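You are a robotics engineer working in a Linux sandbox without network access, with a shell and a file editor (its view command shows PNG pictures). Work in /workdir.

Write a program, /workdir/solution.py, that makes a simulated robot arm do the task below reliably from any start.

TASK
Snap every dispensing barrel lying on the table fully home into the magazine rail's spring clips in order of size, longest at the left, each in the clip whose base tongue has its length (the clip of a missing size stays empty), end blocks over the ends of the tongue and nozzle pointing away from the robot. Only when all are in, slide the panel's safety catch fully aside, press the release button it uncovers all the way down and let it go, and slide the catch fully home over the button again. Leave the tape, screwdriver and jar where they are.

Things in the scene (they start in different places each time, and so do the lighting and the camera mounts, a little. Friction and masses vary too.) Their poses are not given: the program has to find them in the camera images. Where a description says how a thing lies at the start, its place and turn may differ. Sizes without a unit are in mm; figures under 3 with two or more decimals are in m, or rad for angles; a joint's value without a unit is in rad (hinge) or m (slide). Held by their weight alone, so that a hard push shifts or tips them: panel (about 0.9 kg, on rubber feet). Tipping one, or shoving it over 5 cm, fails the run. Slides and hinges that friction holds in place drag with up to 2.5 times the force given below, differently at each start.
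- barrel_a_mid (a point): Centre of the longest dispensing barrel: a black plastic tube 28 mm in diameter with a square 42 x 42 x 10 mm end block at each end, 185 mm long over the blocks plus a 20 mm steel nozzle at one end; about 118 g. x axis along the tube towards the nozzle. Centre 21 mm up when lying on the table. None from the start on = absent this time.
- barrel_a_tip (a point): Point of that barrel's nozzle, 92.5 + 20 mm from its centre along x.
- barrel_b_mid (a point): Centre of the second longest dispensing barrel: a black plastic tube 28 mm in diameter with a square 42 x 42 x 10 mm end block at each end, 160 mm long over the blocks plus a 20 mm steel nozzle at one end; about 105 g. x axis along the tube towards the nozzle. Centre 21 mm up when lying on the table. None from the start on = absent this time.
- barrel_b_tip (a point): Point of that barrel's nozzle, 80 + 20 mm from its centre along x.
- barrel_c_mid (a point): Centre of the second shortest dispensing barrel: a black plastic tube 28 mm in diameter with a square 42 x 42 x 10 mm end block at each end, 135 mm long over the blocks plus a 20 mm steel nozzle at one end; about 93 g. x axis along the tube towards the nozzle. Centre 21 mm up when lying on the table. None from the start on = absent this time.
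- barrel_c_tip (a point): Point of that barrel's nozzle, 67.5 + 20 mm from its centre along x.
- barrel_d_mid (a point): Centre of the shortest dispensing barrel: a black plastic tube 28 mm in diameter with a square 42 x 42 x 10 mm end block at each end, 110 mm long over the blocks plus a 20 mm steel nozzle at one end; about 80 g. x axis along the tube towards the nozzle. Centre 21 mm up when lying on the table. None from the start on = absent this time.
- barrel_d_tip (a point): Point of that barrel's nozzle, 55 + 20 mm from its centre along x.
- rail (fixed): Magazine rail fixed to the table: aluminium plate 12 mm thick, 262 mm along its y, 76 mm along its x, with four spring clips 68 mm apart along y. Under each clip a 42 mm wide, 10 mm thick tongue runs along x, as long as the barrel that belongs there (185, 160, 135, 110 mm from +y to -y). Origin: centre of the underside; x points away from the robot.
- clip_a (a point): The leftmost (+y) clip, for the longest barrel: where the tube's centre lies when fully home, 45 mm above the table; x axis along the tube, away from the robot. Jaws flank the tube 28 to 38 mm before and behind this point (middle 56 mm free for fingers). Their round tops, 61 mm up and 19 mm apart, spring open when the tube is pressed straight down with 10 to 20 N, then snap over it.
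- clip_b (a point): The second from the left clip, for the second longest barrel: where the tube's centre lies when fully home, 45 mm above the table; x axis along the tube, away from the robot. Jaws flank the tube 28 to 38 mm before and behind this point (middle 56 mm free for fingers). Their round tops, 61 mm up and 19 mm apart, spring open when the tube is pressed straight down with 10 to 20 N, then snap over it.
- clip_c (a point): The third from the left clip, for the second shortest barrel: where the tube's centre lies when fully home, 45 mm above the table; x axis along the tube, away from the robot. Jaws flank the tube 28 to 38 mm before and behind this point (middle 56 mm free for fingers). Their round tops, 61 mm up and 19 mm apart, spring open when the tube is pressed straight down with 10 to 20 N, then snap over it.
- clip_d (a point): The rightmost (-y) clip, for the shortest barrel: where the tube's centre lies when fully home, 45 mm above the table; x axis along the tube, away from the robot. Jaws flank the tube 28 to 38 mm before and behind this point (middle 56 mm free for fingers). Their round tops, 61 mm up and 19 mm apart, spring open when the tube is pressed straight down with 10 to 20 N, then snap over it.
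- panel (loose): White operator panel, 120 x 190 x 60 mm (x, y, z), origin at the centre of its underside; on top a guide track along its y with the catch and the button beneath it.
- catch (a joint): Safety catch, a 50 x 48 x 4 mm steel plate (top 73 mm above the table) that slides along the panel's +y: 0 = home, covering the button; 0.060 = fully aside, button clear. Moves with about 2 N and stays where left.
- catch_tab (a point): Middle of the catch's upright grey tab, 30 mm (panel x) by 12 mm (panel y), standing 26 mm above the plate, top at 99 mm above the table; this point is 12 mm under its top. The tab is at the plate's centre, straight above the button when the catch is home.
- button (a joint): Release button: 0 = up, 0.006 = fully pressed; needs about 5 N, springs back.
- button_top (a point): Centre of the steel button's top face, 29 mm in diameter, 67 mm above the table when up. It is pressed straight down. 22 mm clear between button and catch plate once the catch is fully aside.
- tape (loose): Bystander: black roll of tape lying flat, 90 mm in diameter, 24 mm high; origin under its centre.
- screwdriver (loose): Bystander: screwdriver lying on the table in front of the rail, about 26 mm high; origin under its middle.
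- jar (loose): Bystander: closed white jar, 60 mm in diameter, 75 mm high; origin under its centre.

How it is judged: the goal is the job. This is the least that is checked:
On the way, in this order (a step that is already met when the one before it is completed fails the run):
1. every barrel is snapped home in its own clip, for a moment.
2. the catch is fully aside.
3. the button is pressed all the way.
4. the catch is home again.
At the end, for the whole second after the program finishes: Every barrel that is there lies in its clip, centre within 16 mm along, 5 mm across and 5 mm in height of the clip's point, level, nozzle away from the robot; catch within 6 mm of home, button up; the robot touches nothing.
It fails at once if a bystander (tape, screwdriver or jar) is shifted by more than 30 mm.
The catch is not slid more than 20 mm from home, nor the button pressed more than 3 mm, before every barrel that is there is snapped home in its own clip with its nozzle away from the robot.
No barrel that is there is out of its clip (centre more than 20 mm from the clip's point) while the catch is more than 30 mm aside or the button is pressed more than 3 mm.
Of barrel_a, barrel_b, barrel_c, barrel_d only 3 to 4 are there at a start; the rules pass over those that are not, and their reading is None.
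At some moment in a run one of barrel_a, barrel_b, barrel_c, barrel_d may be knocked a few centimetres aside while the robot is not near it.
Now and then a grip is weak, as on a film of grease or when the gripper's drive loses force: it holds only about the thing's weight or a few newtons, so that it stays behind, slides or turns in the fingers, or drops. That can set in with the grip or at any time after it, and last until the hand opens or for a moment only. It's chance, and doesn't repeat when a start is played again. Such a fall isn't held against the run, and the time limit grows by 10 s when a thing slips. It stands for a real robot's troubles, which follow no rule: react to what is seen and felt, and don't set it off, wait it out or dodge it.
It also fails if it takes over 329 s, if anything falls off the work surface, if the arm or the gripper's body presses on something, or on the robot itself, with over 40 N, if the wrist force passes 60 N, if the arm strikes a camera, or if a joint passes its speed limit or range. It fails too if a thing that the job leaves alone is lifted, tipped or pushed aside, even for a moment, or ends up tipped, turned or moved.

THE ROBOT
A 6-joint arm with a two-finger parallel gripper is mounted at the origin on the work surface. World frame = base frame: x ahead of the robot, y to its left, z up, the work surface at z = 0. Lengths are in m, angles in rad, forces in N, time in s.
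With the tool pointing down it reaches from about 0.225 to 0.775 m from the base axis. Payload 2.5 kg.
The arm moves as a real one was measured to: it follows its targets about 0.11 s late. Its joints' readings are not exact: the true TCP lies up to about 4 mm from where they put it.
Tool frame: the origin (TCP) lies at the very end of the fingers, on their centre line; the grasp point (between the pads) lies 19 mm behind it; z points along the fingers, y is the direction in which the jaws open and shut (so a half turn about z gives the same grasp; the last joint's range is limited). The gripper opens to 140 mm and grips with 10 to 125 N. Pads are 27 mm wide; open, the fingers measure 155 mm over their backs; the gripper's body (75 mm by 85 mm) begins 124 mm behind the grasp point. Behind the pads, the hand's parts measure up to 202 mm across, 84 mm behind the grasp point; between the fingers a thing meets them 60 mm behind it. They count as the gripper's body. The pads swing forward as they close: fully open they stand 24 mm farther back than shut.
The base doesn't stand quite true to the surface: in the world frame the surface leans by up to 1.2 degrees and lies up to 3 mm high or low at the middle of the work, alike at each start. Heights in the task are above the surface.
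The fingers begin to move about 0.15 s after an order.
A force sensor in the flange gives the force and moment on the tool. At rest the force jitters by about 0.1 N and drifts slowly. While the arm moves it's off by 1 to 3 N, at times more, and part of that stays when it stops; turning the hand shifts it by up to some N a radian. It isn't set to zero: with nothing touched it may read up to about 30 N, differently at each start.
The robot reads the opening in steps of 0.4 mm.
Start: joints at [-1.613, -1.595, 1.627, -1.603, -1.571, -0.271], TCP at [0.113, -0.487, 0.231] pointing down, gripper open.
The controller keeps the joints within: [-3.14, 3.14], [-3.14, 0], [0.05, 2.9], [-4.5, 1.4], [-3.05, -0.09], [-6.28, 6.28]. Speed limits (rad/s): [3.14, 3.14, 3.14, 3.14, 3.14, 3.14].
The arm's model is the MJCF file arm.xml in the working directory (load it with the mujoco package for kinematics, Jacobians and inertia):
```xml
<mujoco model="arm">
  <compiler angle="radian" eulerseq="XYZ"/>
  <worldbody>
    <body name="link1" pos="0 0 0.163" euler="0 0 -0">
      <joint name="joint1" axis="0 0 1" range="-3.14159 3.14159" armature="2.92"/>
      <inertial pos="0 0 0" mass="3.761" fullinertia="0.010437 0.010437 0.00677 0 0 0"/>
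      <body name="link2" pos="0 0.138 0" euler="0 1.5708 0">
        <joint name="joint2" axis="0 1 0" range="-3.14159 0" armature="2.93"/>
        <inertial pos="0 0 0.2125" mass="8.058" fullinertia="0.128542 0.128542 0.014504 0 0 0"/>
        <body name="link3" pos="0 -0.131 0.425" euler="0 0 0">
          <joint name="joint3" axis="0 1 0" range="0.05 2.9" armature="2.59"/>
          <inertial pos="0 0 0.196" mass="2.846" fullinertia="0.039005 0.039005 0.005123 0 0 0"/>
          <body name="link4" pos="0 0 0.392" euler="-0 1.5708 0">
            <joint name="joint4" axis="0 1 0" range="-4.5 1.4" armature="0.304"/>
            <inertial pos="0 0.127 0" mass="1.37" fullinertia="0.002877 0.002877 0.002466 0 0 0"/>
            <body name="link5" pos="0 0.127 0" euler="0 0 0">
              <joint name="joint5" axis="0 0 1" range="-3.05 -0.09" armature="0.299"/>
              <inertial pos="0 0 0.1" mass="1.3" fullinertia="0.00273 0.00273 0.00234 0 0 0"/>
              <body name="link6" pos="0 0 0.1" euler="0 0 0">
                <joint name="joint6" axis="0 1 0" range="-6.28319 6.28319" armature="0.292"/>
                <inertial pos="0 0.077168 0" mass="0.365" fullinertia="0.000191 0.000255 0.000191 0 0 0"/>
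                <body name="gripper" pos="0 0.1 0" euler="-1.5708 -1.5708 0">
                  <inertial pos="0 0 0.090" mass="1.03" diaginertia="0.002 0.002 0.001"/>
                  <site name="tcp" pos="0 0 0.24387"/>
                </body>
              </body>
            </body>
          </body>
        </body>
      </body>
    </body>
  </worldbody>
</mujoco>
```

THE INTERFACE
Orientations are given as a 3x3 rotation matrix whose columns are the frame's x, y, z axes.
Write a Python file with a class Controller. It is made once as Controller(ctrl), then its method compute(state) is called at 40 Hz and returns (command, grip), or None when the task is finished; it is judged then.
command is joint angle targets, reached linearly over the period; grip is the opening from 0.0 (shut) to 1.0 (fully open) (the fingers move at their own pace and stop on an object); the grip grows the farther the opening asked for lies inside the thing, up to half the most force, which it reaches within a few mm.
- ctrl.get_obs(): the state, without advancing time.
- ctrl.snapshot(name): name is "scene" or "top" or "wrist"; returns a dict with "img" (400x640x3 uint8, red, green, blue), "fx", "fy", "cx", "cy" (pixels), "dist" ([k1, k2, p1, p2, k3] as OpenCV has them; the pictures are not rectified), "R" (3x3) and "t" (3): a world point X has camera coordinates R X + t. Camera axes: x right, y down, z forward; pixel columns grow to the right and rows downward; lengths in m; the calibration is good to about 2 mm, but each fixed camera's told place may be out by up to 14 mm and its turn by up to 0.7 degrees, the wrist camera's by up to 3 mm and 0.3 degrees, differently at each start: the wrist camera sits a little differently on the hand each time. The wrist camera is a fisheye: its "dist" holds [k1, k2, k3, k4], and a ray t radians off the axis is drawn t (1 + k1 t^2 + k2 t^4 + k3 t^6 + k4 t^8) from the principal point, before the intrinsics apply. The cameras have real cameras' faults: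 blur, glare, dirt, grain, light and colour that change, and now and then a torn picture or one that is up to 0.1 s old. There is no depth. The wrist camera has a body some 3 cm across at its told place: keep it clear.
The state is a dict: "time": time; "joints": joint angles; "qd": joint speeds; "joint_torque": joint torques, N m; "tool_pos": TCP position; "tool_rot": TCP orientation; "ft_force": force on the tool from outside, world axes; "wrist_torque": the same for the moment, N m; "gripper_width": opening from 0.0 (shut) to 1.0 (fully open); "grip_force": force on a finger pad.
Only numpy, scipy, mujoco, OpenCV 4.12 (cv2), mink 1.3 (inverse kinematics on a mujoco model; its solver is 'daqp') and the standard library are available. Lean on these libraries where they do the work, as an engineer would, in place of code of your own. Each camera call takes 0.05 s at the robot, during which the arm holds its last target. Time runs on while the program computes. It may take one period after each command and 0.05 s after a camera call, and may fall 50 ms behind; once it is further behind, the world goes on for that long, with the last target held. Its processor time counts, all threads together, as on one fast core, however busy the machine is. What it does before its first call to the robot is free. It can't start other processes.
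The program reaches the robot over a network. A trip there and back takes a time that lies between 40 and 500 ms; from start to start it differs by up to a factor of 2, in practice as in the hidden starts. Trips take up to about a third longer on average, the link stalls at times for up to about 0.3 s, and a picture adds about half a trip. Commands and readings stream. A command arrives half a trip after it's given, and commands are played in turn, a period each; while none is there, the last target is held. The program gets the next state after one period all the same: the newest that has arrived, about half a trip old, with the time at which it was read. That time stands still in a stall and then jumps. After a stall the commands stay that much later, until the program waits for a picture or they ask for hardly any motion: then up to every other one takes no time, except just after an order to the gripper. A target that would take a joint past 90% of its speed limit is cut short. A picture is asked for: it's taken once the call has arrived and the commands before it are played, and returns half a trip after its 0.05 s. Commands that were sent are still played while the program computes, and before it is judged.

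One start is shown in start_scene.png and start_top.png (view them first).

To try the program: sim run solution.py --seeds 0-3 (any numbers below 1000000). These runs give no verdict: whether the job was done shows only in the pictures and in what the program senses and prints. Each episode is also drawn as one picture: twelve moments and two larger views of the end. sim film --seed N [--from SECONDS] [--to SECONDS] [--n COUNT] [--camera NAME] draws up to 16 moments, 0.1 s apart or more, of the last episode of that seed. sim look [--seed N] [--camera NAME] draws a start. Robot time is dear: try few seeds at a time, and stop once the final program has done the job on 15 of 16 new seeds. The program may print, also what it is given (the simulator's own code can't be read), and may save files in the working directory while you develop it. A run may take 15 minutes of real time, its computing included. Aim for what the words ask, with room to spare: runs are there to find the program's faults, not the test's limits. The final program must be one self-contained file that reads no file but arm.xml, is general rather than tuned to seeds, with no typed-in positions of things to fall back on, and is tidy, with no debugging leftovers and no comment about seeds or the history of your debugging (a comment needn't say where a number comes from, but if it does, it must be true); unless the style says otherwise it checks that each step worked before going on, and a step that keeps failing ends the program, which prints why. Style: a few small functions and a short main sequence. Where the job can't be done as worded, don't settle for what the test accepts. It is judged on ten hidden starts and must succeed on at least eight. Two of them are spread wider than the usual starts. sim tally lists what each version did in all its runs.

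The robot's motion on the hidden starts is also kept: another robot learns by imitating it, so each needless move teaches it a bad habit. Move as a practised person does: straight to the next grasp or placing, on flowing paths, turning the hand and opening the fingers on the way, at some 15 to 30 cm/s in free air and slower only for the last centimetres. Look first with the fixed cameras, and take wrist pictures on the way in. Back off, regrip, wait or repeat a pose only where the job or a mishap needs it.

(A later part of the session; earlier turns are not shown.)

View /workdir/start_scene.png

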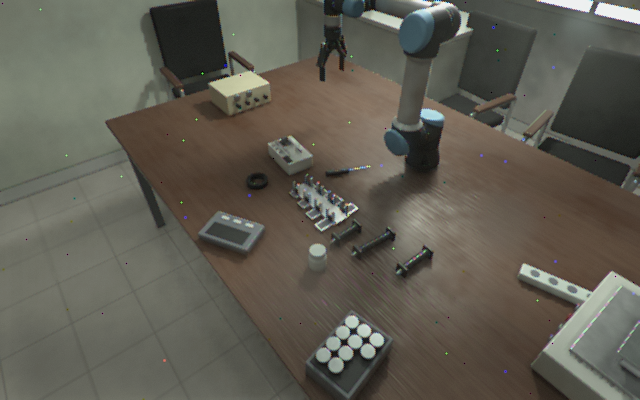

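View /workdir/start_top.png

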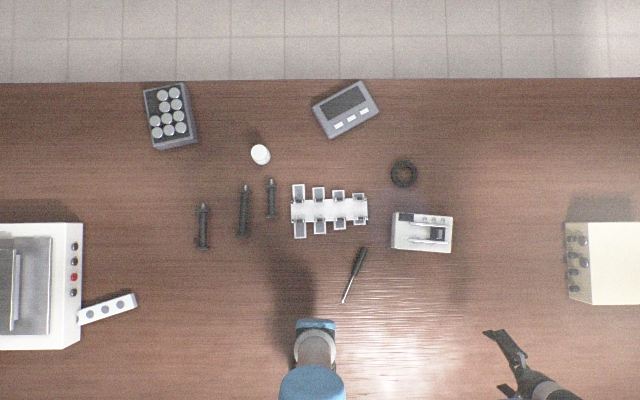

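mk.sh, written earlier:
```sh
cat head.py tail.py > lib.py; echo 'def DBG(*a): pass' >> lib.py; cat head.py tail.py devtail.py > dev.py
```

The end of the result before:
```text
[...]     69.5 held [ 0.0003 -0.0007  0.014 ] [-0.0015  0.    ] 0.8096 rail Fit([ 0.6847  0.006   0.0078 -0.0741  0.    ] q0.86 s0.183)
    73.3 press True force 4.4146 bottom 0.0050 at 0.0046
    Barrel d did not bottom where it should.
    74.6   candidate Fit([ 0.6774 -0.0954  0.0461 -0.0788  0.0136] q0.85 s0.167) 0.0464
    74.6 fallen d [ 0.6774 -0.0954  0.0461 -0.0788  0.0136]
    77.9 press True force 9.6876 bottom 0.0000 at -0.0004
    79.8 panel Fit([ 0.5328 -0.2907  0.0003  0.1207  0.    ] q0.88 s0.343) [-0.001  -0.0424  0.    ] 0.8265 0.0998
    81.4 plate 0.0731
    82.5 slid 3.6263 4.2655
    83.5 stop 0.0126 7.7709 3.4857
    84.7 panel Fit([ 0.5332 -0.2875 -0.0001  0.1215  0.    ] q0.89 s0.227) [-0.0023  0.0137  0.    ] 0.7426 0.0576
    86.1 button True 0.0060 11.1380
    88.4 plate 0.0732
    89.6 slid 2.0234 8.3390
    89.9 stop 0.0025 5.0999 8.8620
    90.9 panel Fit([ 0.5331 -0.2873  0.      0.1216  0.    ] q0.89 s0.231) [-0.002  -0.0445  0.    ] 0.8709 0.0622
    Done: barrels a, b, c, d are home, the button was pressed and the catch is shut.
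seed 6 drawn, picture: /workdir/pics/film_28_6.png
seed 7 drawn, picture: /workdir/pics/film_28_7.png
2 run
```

```bash
cd /workdir && ls && cat mk.sh && cat head.py
```

```bash
cd /workdir && sed -n 1,330p tail.py
```

```bash
cd /workdir && sed -n '331,$p' tail.py; cat devtail.py droptail.py; sim tally
```

```text
a.png
arm.xml
b.png
ca.py
data
dbg.py
dev.py
devtail.py
drop.py
droptail.py
ed.py
feat.py
fv.py
fv2.py
head.py
hm.py
hv.py
lib.py
mk.sh
mont.py
orth.py
pics
po.py
probe0.py
probe1.py
probe2.py
probe3.py
pv.py
rl.py
start_scene.png
start_top.png
sv.py
tail.py
tv.py
vis.py
zz.py
cat head.py tail.py > lib.py; echo 'def DBG(*a): pass' >> lib.py; cat head.py tail.py devtail.py > dev.py
"""Snap the dispensing barrels into the magazine rail, then work the panel's catch and button."""
import copy
import itertools
from collections import deque
from typing import NamedTuple

import cv2
import mink
import mujoco
import numpy as np

cv2.setNumThreads(1)

# ------------------------------------------------------------------ the things
# A pose is (x, y, z, yaw, pitch). A shape is a list of convex parts, each an array of corners.

LENGTHS = {"a": 0.185, "b": 0.160, "c": 0.135, "d": 0.110}
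CLIP_Y = {"a": 0.102, "b": 0.034, "c": -0.034, "d": -0.102}
LYING_Z, SEATED_Z, PERCHED_Z = 0.021, 0.045, 0.070   # a tube's axis: on the table, home, on top of the jaws
SNAP_TRAVEL = 0.0225   # from where the jaws resist with 4 N to home
BITE = 0.014           # how far the fingertips reach below a held tube's axis
BUTTON_Y, BUTTON_Z, BUTTON_TRAVEL = -0.045, 0.067, 0.006   # on the panel; y as measured in wrist pictures
PLATE_Z, CATCH_TRAVEL = 0.073, 0.060
WORK_AREA = np.array([0.22, -0.60]), np.array([0.76, 0.66])


class Failure(Exception):
    """A step kept failing; the message says which."""


def surface(xy):
    """Height of the leaning work surface: a plane through six touches with the fingertips."""
    return 0.0145 * xy[0] + 0.0059 * xy[1] - 0.0095


def box(x, y, z):
    return np.array(list(itertools.product(x, y, z)), float)


def rod(x0, x1, r0, r1):
    turn = np.linspace(0, 2 * np.pi, 16, endpoint=False)
    return np.array([(x, r * np.cos(t), r * np.sin(t)) for x, r in ((x0, r0), (x1, r1)) for t in turn])


def both(half):
    return -half, half


class Model(NamedTuple):
    parts: list          # their joint outline is matched to the picture
    shades: list         # per part, the channel of a View in which it is darker than its surroundings
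    clutter: list = []   # parts that only hide the outline


def barrel_model(length):
    half, side = length / 2, both(0.021)
    return Model([rod(0.01 - half, half - 0.01, 0.014, 0.014), box((-half, 0.01 - half), side, side),
                  box((half - 0.01, half), side, side), rod(half, half + 0.02, 0.007, 0.003)],
                 ["black"] * 3 + ["steel"])


BARRELS = {name: barrel_model(length) for name, length in LENGTHS.items()}
TUBE = Model([rod(-0.05, 0.05, 0.014, 0.014)], ["black"])
SCREWDRIVER = Model([rod(-0.08, 0.02, 0.013, 0.013), rod(0.02, 0.12, 0.004, 0.004)], ["black", "steel"])
RAIL = Model([box(both(0.038), both(0.131), (0, 0.012))]
             + [box(both(LENGTHS[name] / 2), (y - 0.021, y + 0.021), (0, 0.010)) for name, y in CLIP_Y.items()],
             ["white"] * 5,
             [box((x - 0.005, x + 0.005), (y - 0.022, y + 0.022), (0.012, 0.064))
              for y in CLIP_Y.values() for x in both(0.033)])
PANEL = Model([box(both(0.060), both(0.095), (0.002, 0.060))], ["white"])
CATCH = Model([box(both(0.022), both(0.024), (0.069, 0.073))], ["black on pale"],
              [box(both(0.015), both(0.006), (0.073, 0.099))])


def rotation(pose):
    (cy, cp), (sy, sp) = np.cos(pose[3:]), np.sin(pose[3:])
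    return np.array([[cy * cp, -sy, cy * sp], [sy * cp, cy, sy * sp], [-sp, 0, cp]])


def shifted(pose, x=0.0, y=0.0, z=0.0):
    """The pose moved along its own axes."""
    return np.r_[pose[:3] + rotation(pose) @ (x, y, z), pose[3:]]


def seen_from(frame, pose):
    """Position of a pose, or of points, along the axes of the frame."""
    return (pose[..., :3] - frame[:3]) @ rotation(frame)


def at_height(pose, height):
    """The pose, level and this high above the surface."""
    return np.array([pose[0], pose[1], surface(pose) + height, pose[3], 0.0])


def placed(pose, parts):
    turn = rotation(pose)
    return [part @ turn.T + pose[:3] for part in parts]


def wrap(angle):
    return (angle + np.pi) % (2 * np.pi) - np.pi


def clip_pose(rail, name):
    return at_height(shifted(rail, y=CLIP_Y[name]), SEATED_Z)


def hand_parts(pose, width):
    """Rough shape of what the wrist camera sees of the hand, in the world frame."""
    gap = width / 2
    parts = [box((-0.060, 0.022), both(0.064), (-0.20, -0.16))]
    for side in both(1):
        parts.append(box(both(0.014), (side * gap, side * (gap + 0.011)), (-0.065, 0)))
        knuckle = box(both(0.013), (side * gap, side * (gap + 0.035)), (-0.085, -0.060))
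        parts.append(np.vstack([knuckle, box(both(0.018), (side * 0.007, side * 0.075), (-0.165, -0.145))]))
    return placed(pose, [part * (1, 1, -1) for part in parts])


# ------------------------------------------------------------------ matching shapes to pictures

HIDDEN, PALE = 1, 2                   # marks on a view: not to be matched; metal instead of wood behind
SPACING = 0.003                       # between points on an outline
WRIST_FRINGE = (0.996, 1.0, 1.0045)   # scaling that lays the fisheye's red, green and blue on one another


class Fit(NamedTuple):
    pose: np.ndarray
    quality: float   # 1 when the whole outline lies on an even edge, about 0.4 by chance
    support: float   # length of outline that lies on an edge, beyond chance


class View:
    """One picture. The wood is red and the things are neutral, so redness outlines them, shadow or not."""

    MASK_CORNER, MASK_SIZE, MASK_STEP = np.array([-0.2, -1.0]), (700, 1000), 0.002

    def __init__(self, shot):
        self.R, self.t, self.dist = (np.array(shot[key], float) for key in ("R", "t", "dist"))
        self.K = np.array([[shot["fx"], 0, shot["cx"]], [0, shot["fy"], shot["cy"]], [0, 0, 1.0]])
        self.eye = -self.R.T @ self.t
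        self.hidden, self.mask = [], np.zeros(self.MASK_SIZE[::-1], np.uint8)
        fisheye = len(self.dist) == 4
        self.lens = cv2.fisheye if fisheye else cv2
        self.blur = 1.5 if fisheye else 1.0   # half the width of an edge, in pixels
        colours = cv2.split(cv2.GaussianBlur(shot["img"].astype(np.float32), (0, 0), 0.8 * self.blur))
        if fisheye:
            colours = [cv2.warpAffine(colour, cv2.getRotationMatrix2D((shot["cx"], shot["cy"]), 0, scale),
                                      colour.shape[::-1], borderMode=cv2.BORDER_REPLICATE)
                       for colour, scale in zip(colours, WRIST_FRINGE)]
        red, green, blue = (cv2.log(colour + 12) for colour in colours)
        redness = red - 0.5 * (green + blue)
        self.channels = {"black": redness + (0.1 if fisheye else 0.25) * red, "steel": redness,
                         "black on pale": redness + 0.5 * red, "white": redness - 0.5 * green}

    def marked(self, parts, mark):
        view = copy.copy(self)
        view.mask = self.mask | mark * self.stencil(parts, self.MASK_CORNER, self.MASK_SIZE, self.MASK_STEP, 0)
        return view

    def without(self, parts):
        """This view with whatever these parts cover left out of all matching."""
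        view = self.marked(parts, HIDDEN)
        view.hidden = self.hidden + parts
        return view

    def marks(self, points):
        cells = np.int32(np.round((self.on_plane(points, 0) - self.MASK_CORNER) / self.MASK_STEP))
        columns, rows = np.clip(cells, 0, np.subtract(self.MASK_SIZE, 1)).T
        return self.mask[rows, columns]

    def pixels(self, points):
        if not len(points):
            return np.zeros((0, 2))
        local = (points @ self.R.T + self.t)[:, None]
        return self.lens.projectPoints(local, np.zeros(3), np.zeros(3), self.K, self.dist)[0][:, 0]

    def on_plane(self, points, z):
        """Where the rays through these points meet the level plane at height z."""
        rays = points - self.eye
        return self.eye[:2] + rays[:, :2] * (z - self.eye[2]) / rays[:, 2:]

    def stencil(self, parts, corner, size, step, z):
        """Silhouette of the parts on a map of the plane z, whose columns run along x and rows along y."""
        mask = np.zeros(size[::-1], np.uint8)
        for part in parts:
            cells = (self.on_plane(part, z) - corner) / step
            cv2.fillConvexPoly(mask, cv2.convexHull(np.int32(np.round(cells * 16))), 1, shift=4)
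        return mask

    def plan(self, shade, corner, size, step, z):
        """The channel on such a map, with hidden places blanked."""
        to_camera = np.column_stack([self.R[:, 0] * step, self.R[:, 1] * step, self.R @ (*corner, z) + self.t])
        maps = self.lens.initUndistortRectifyMap(self.K, self.dist, np.linalg.inv(to_camera), np.eye(3),
                                                 size, cv2.CV_32FC1)
        image = cv2.remap(self.channels[shade], *maps, cv2.INTER_LINEAR, borderMode=cv2.BORDER_REPLICATE)
        clear = self.stencil(self.hidden, corner, size, step, z) == 0
        return (image - np.median(image[clear])) * clear if clear.any() else image * 0


def propose(view, model, area, height, yaws, count=1, step=0.005):
    """The best (score, pose) pairs for the model within the area, by correlating its silhouette."""
    low, high = area
    middle = at_height(np.r_[(low + high) / 2, 0, 0, 0], height)
    level = middle[2] + model.parts[0][:, 2].mean()
    pad = int((max(np.linalg.norm(part, axis=1).max() for part in model.parts) + 0.03) / step)
    columns, rows = np.int32((high - low) / step) + 1
    image = view.plan(model.shades[0], low - pad * step, (columns + 2 * pad, rows + 2 * pad), step, level)
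    scores = []
    for yaw in yaws:
        inside = view.stencil(placed(middle + (0, 0, 0, yaw, 0), model.parts), middle[:2] - pad * step,
                              (2 * pad + 1,) * 2, step, level)
        window = cv2.dilate(inside, cv2.getStructuringElement(cv2.MORPH_ELLIPSE, (7, 7)))
        x, y, w, h = cv2.boundingRect(window)
        weight = np.float32(window / window.sum())[y:y + h, x:x + w]
        share = inside.sum() / window.sum()
        pattern = np.float32(weight * (share - inside[y:y + h, x:x + w]) / np.sqrt(share * (1 - share)))
        crop = image[y:y + h + rows - 1, x:x + w + columns - 1]
        match, mean, square = (cv2.matchTemplate(a, b, cv2.TM_CCORR)
                               for a, b in ((crop, pattern), (crop, weight), (crop * crop, weight)))
        scores.append(match / np.sqrt(np.maximum(square - mean ** 2, 0) + 0.03 ** 2))
    best, which = np.max(scores, axis=0), np.argmax(scores, axis=0)
    found = []
    for _ in range(count):
        _, score, _, (column, row) = cv2.minMaxLoc(best)
        pose = np.array([low[0] + column * step, low[1] + row * step, 0, yaws[which[row, column]], 0])
        found.append((score, at_height(pose, height)))
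        cv2.ellipse(best, (column, row), (int(0.08 / step), int(0.03 / step)), np.degrees(pose[3]), 0, 360, -1, -1)
    return found


def hull_of(view, part, z):
    """The part's silhouette on the plane z: corner indices, and its sides' normals, offsets and lengths."""
    flat = view.on_plane(part, z)
    order = cv2.convexHull(np.float32(flat), returnPoints=False)[:, 0]
    order = np.append(order, order[0])
    sides = np.diff(flat[order], axis=0)
    lengths = np.hypot(*sides.T) + 1e-9
    normals = sides[:, ::-1] * (1, -1) / lengths[:, None]
    return order, normals, (normals * flat[order[1:]]).sum(1), lengths


def outline(view, model, pose):
    """Points along the visible silhouette: world positions, outward directions and the channels that show them."""
    parts, z = placed(pose, model.parts), pose[2]
    hulls = [hull_of(view, part, z) for part in parts]
    points, outward, shades = [], [], []
    for part, shade, (order, normals, _, lengths) in zip(parts, model.shades, hulls):
        run = np.append(0, np.cumsum(lengths))
        along = np.arange(SPACING / 2, run[-1], SPACING)
        points.append(np.column_stack([np.interp(along, run, axis) for axis in part[order].T]))
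        outward.append(normals[np.searchsorted(run, along) - 1])
        shades += [shade] * len(along)
    points, outward, shades = np.vstack(points), np.pad(np.vstack(outward), ((0, 0), (0, 1))), np.array(shades, "U16")
    marks, flat = view.marks(points + 0.002 * outward), view.on_plane(points + 0.002 * outward, z)
    shades[(marks == PALE) & (shades == "black")] = "black on pale"
    seen = (marks == 0) | (marks == PALE) & (shades != "steel")
    hulls += [hull_of(view, part, z) for part in placed(pose, model.clutter)]
    for _, normals, offsets, _ in hulls:
        seen &= (flat @ normals.T - offsets).max(1) > 0.001
    return points[seen], outward[seen], shades[seen]


def project_outline(view, model, pose, moves):
    """The outline in the picture: pixels, outward normals, channels and the pixels' shift per move."""
    points, outward, shades = outline(view, model, pose)
    local = (points - pose[:3]) @ rotation(pose)
    probes = [points, points + outward[:, [1, 0, 2]] * (1e-3, -1e-3, 0), points + 1e-3 * outward]
    probes += [placed(pose + 0.01 * move, [local])[0] for move in moves]
    spots, along, out, *moved = view.pixels(np.vstack(probes)).reshape(len(probes), len(points), 2)
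    normals = (along - spots)[:, ::-1] * (1, -1) / np.linalg.norm(along - spots, axis=1)[:, None]
    normals *= np.sign(((out - spots) * normals).sum(1))[:, None]
    return spots, normals, shades, (np.array(moved) - spots) * 100


def edge_strength(view, grid, normals, shades):
    """Rise of the picture along each outline point's normal, at that point's row of pixels in grid."""
    edges = np.zeros(grid.shape[:2])
    for shade in np.unique(shades):
        mine, channel = shades == shade, view.channels[shade]
        for side in both(1):
            edges[mine] += side * cv2.remap(channel, np.float32(grid[mine] + side * view.blur * normals[mine, None]), None,
                                            cv2.INTER_LINEAR, borderMode=cv2.BORDER_REPLICATE)
    return edges


def agreement(edges):
    """Edge strengths relative to the outline's typical one, from -1 to 1."""
    return np.clip(edges / max(np.percentile(edges, 60), 0.02), -1, 1)


ACROSS = np.arange(-11, 11.1, 0.5)   # pixel offsets across an outline at which an edge is sought
CHANCE = 0.4                         # agreement that an outline finds by chance


def edge_profiles(view, model, pose, moves):
    """Per outline point: edge strength at the offsets ACROSS, and the offset that each move causes."""
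    spots, normals, shades, shifts = project_outline(view, model, pose, moves)
    grid = spots[:, None] + ACROSS[:, None] * normals[:, None]
    return edge_strength(view, grid, normals, shades), (shifts * normals).sum(2).T


WIDE, NARROW = (4, 3, 2, 1.5, 1.2, 1), (2, 1.5, 1.2, 1)   # pixels from within which edges pull, pass by pass
# How far each value of a pose may be out.
FLAT = (0.02, 0.02, 0, 0.1, 0)
CLOSE_UP = (0.02, 0.02, 0.005, 0.1, 0)   # a little height absorbs the wrist camera's error of scale
FREE = (0.01, 0.01, 0.005, 0.05, 0.06)    # a barrel that may lie on top of something


def refine(views, model, pose, slack=FLAT, rounds=(WIDE, NARROW)):
    """Pull the model's outline onto the edges in the pictures, allowing for blur that swells it evenly."""
    moves = np.diag(slack)[np.array(slack) > 0]
    for widths in rounds:
        edges, gain = map(np.vstack, zip(*(edge_profiles(view, model, pose, moves) for view in views)))
        if len(edges) < 12:
            return Fit(pose, 0.0, 0.0)
        gain = np.column_stack([gain, np.full(len(gain), 0.5)])
        pull = np.clip(edges / (np.median(edges.max(1)) + 1e-6), 0, 1.5) ** 2
        change = np.zeros(len(moves) + 1)
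        for width in np.repeat(widths, 2):
            weights = pull * np.exp(-0.5 * ((ACROSS - (gain @ change)[:, None]) / width) ** 2) / width
            change = np.linalg.solve((gain.T * weights.sum(1)) @ gain + 16 * np.eye(len(change)),
                                     gain.T @ (weights @ ACROSS))
        pose = pose + change[:-1] @ moves
    found = agreement(edges[np.arange(len(edges)), np.abs(ACROSS - (gain @ change)[:, None]).argmin(1)])
    return Fit(pose, found.mean(), (found - CHANCE).sum() * SPACING)


def slide_along(view, model, pose):
    """The best fit of the model when it may only slide along its own axis."""
    spots, normals, shades, (shift,) = project_outline(view, model, pose, [shifted(pose, x=0.01) - pose])
    if len(spots) < 12:
        return Fit(pose, 0.0, 0.0)
    steps = np.arange(-6, 6.1, 0.2)
    found = agreement(edge_strength(view, spots[:, None] + steps[:, None] * shift[:, None], normals, shades))
    best = found.sum(0).argmax()
    return Fit(shifted(pose, x=0.01 * steps[best]), found[:, best].mean(), (found[:, best] - CHANCE).sum() * SPACING)


def around(pose, reach):
    return pose[:2] - reach, pose[:2] + reach


def fan(yaw, degrees, step=8):
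    return yaw + np.radians(np.arange(-(degrees // step), degrees // step + 1) * step)


def locate(view, model, area, yaws, slack=FLAT):
    """Best fit of a thing that stands on the table within the area."""
    _, pose = propose(view, model, area, 0, yaws)[0]
    return refine([view], model, pose, slack)


def relocate(view, model, pose):
    """Close-up fit of a standing thing whose pose is known to a few centimetres or better."""
    fits = refine([view], model, pose, CLOSE_UP), locate(view, model, around(pose, 0.045), fan(pose[3], 4, 4), CLOSE_UP)
    return max(fits, key=lambda fit: fit.support)


def identify(view, pose, names):
    """Which barrel lies along this axis, and which way round; the name is None for the screwdriver."""
    pose = refine([view], TUBE, pose, rounds=[WIDE]).pose
    models = {None: SCREWDRIVER} | {name: BARRELS[name] for name in names}
    guesses = [(name, slide_along(view, model, pose + (0, 0, 0, turn, 0)))
               for name, model in models.items() for turn in (0, np.pi)]
    guesses.sort(key=lambda pair: -pair[1].support)
    fits = [(name, refine([view], models[name], guess.pose)) for name, guess in guesses[:3]]
    return max(fits, key=lambda pair: pair[1].support)
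```

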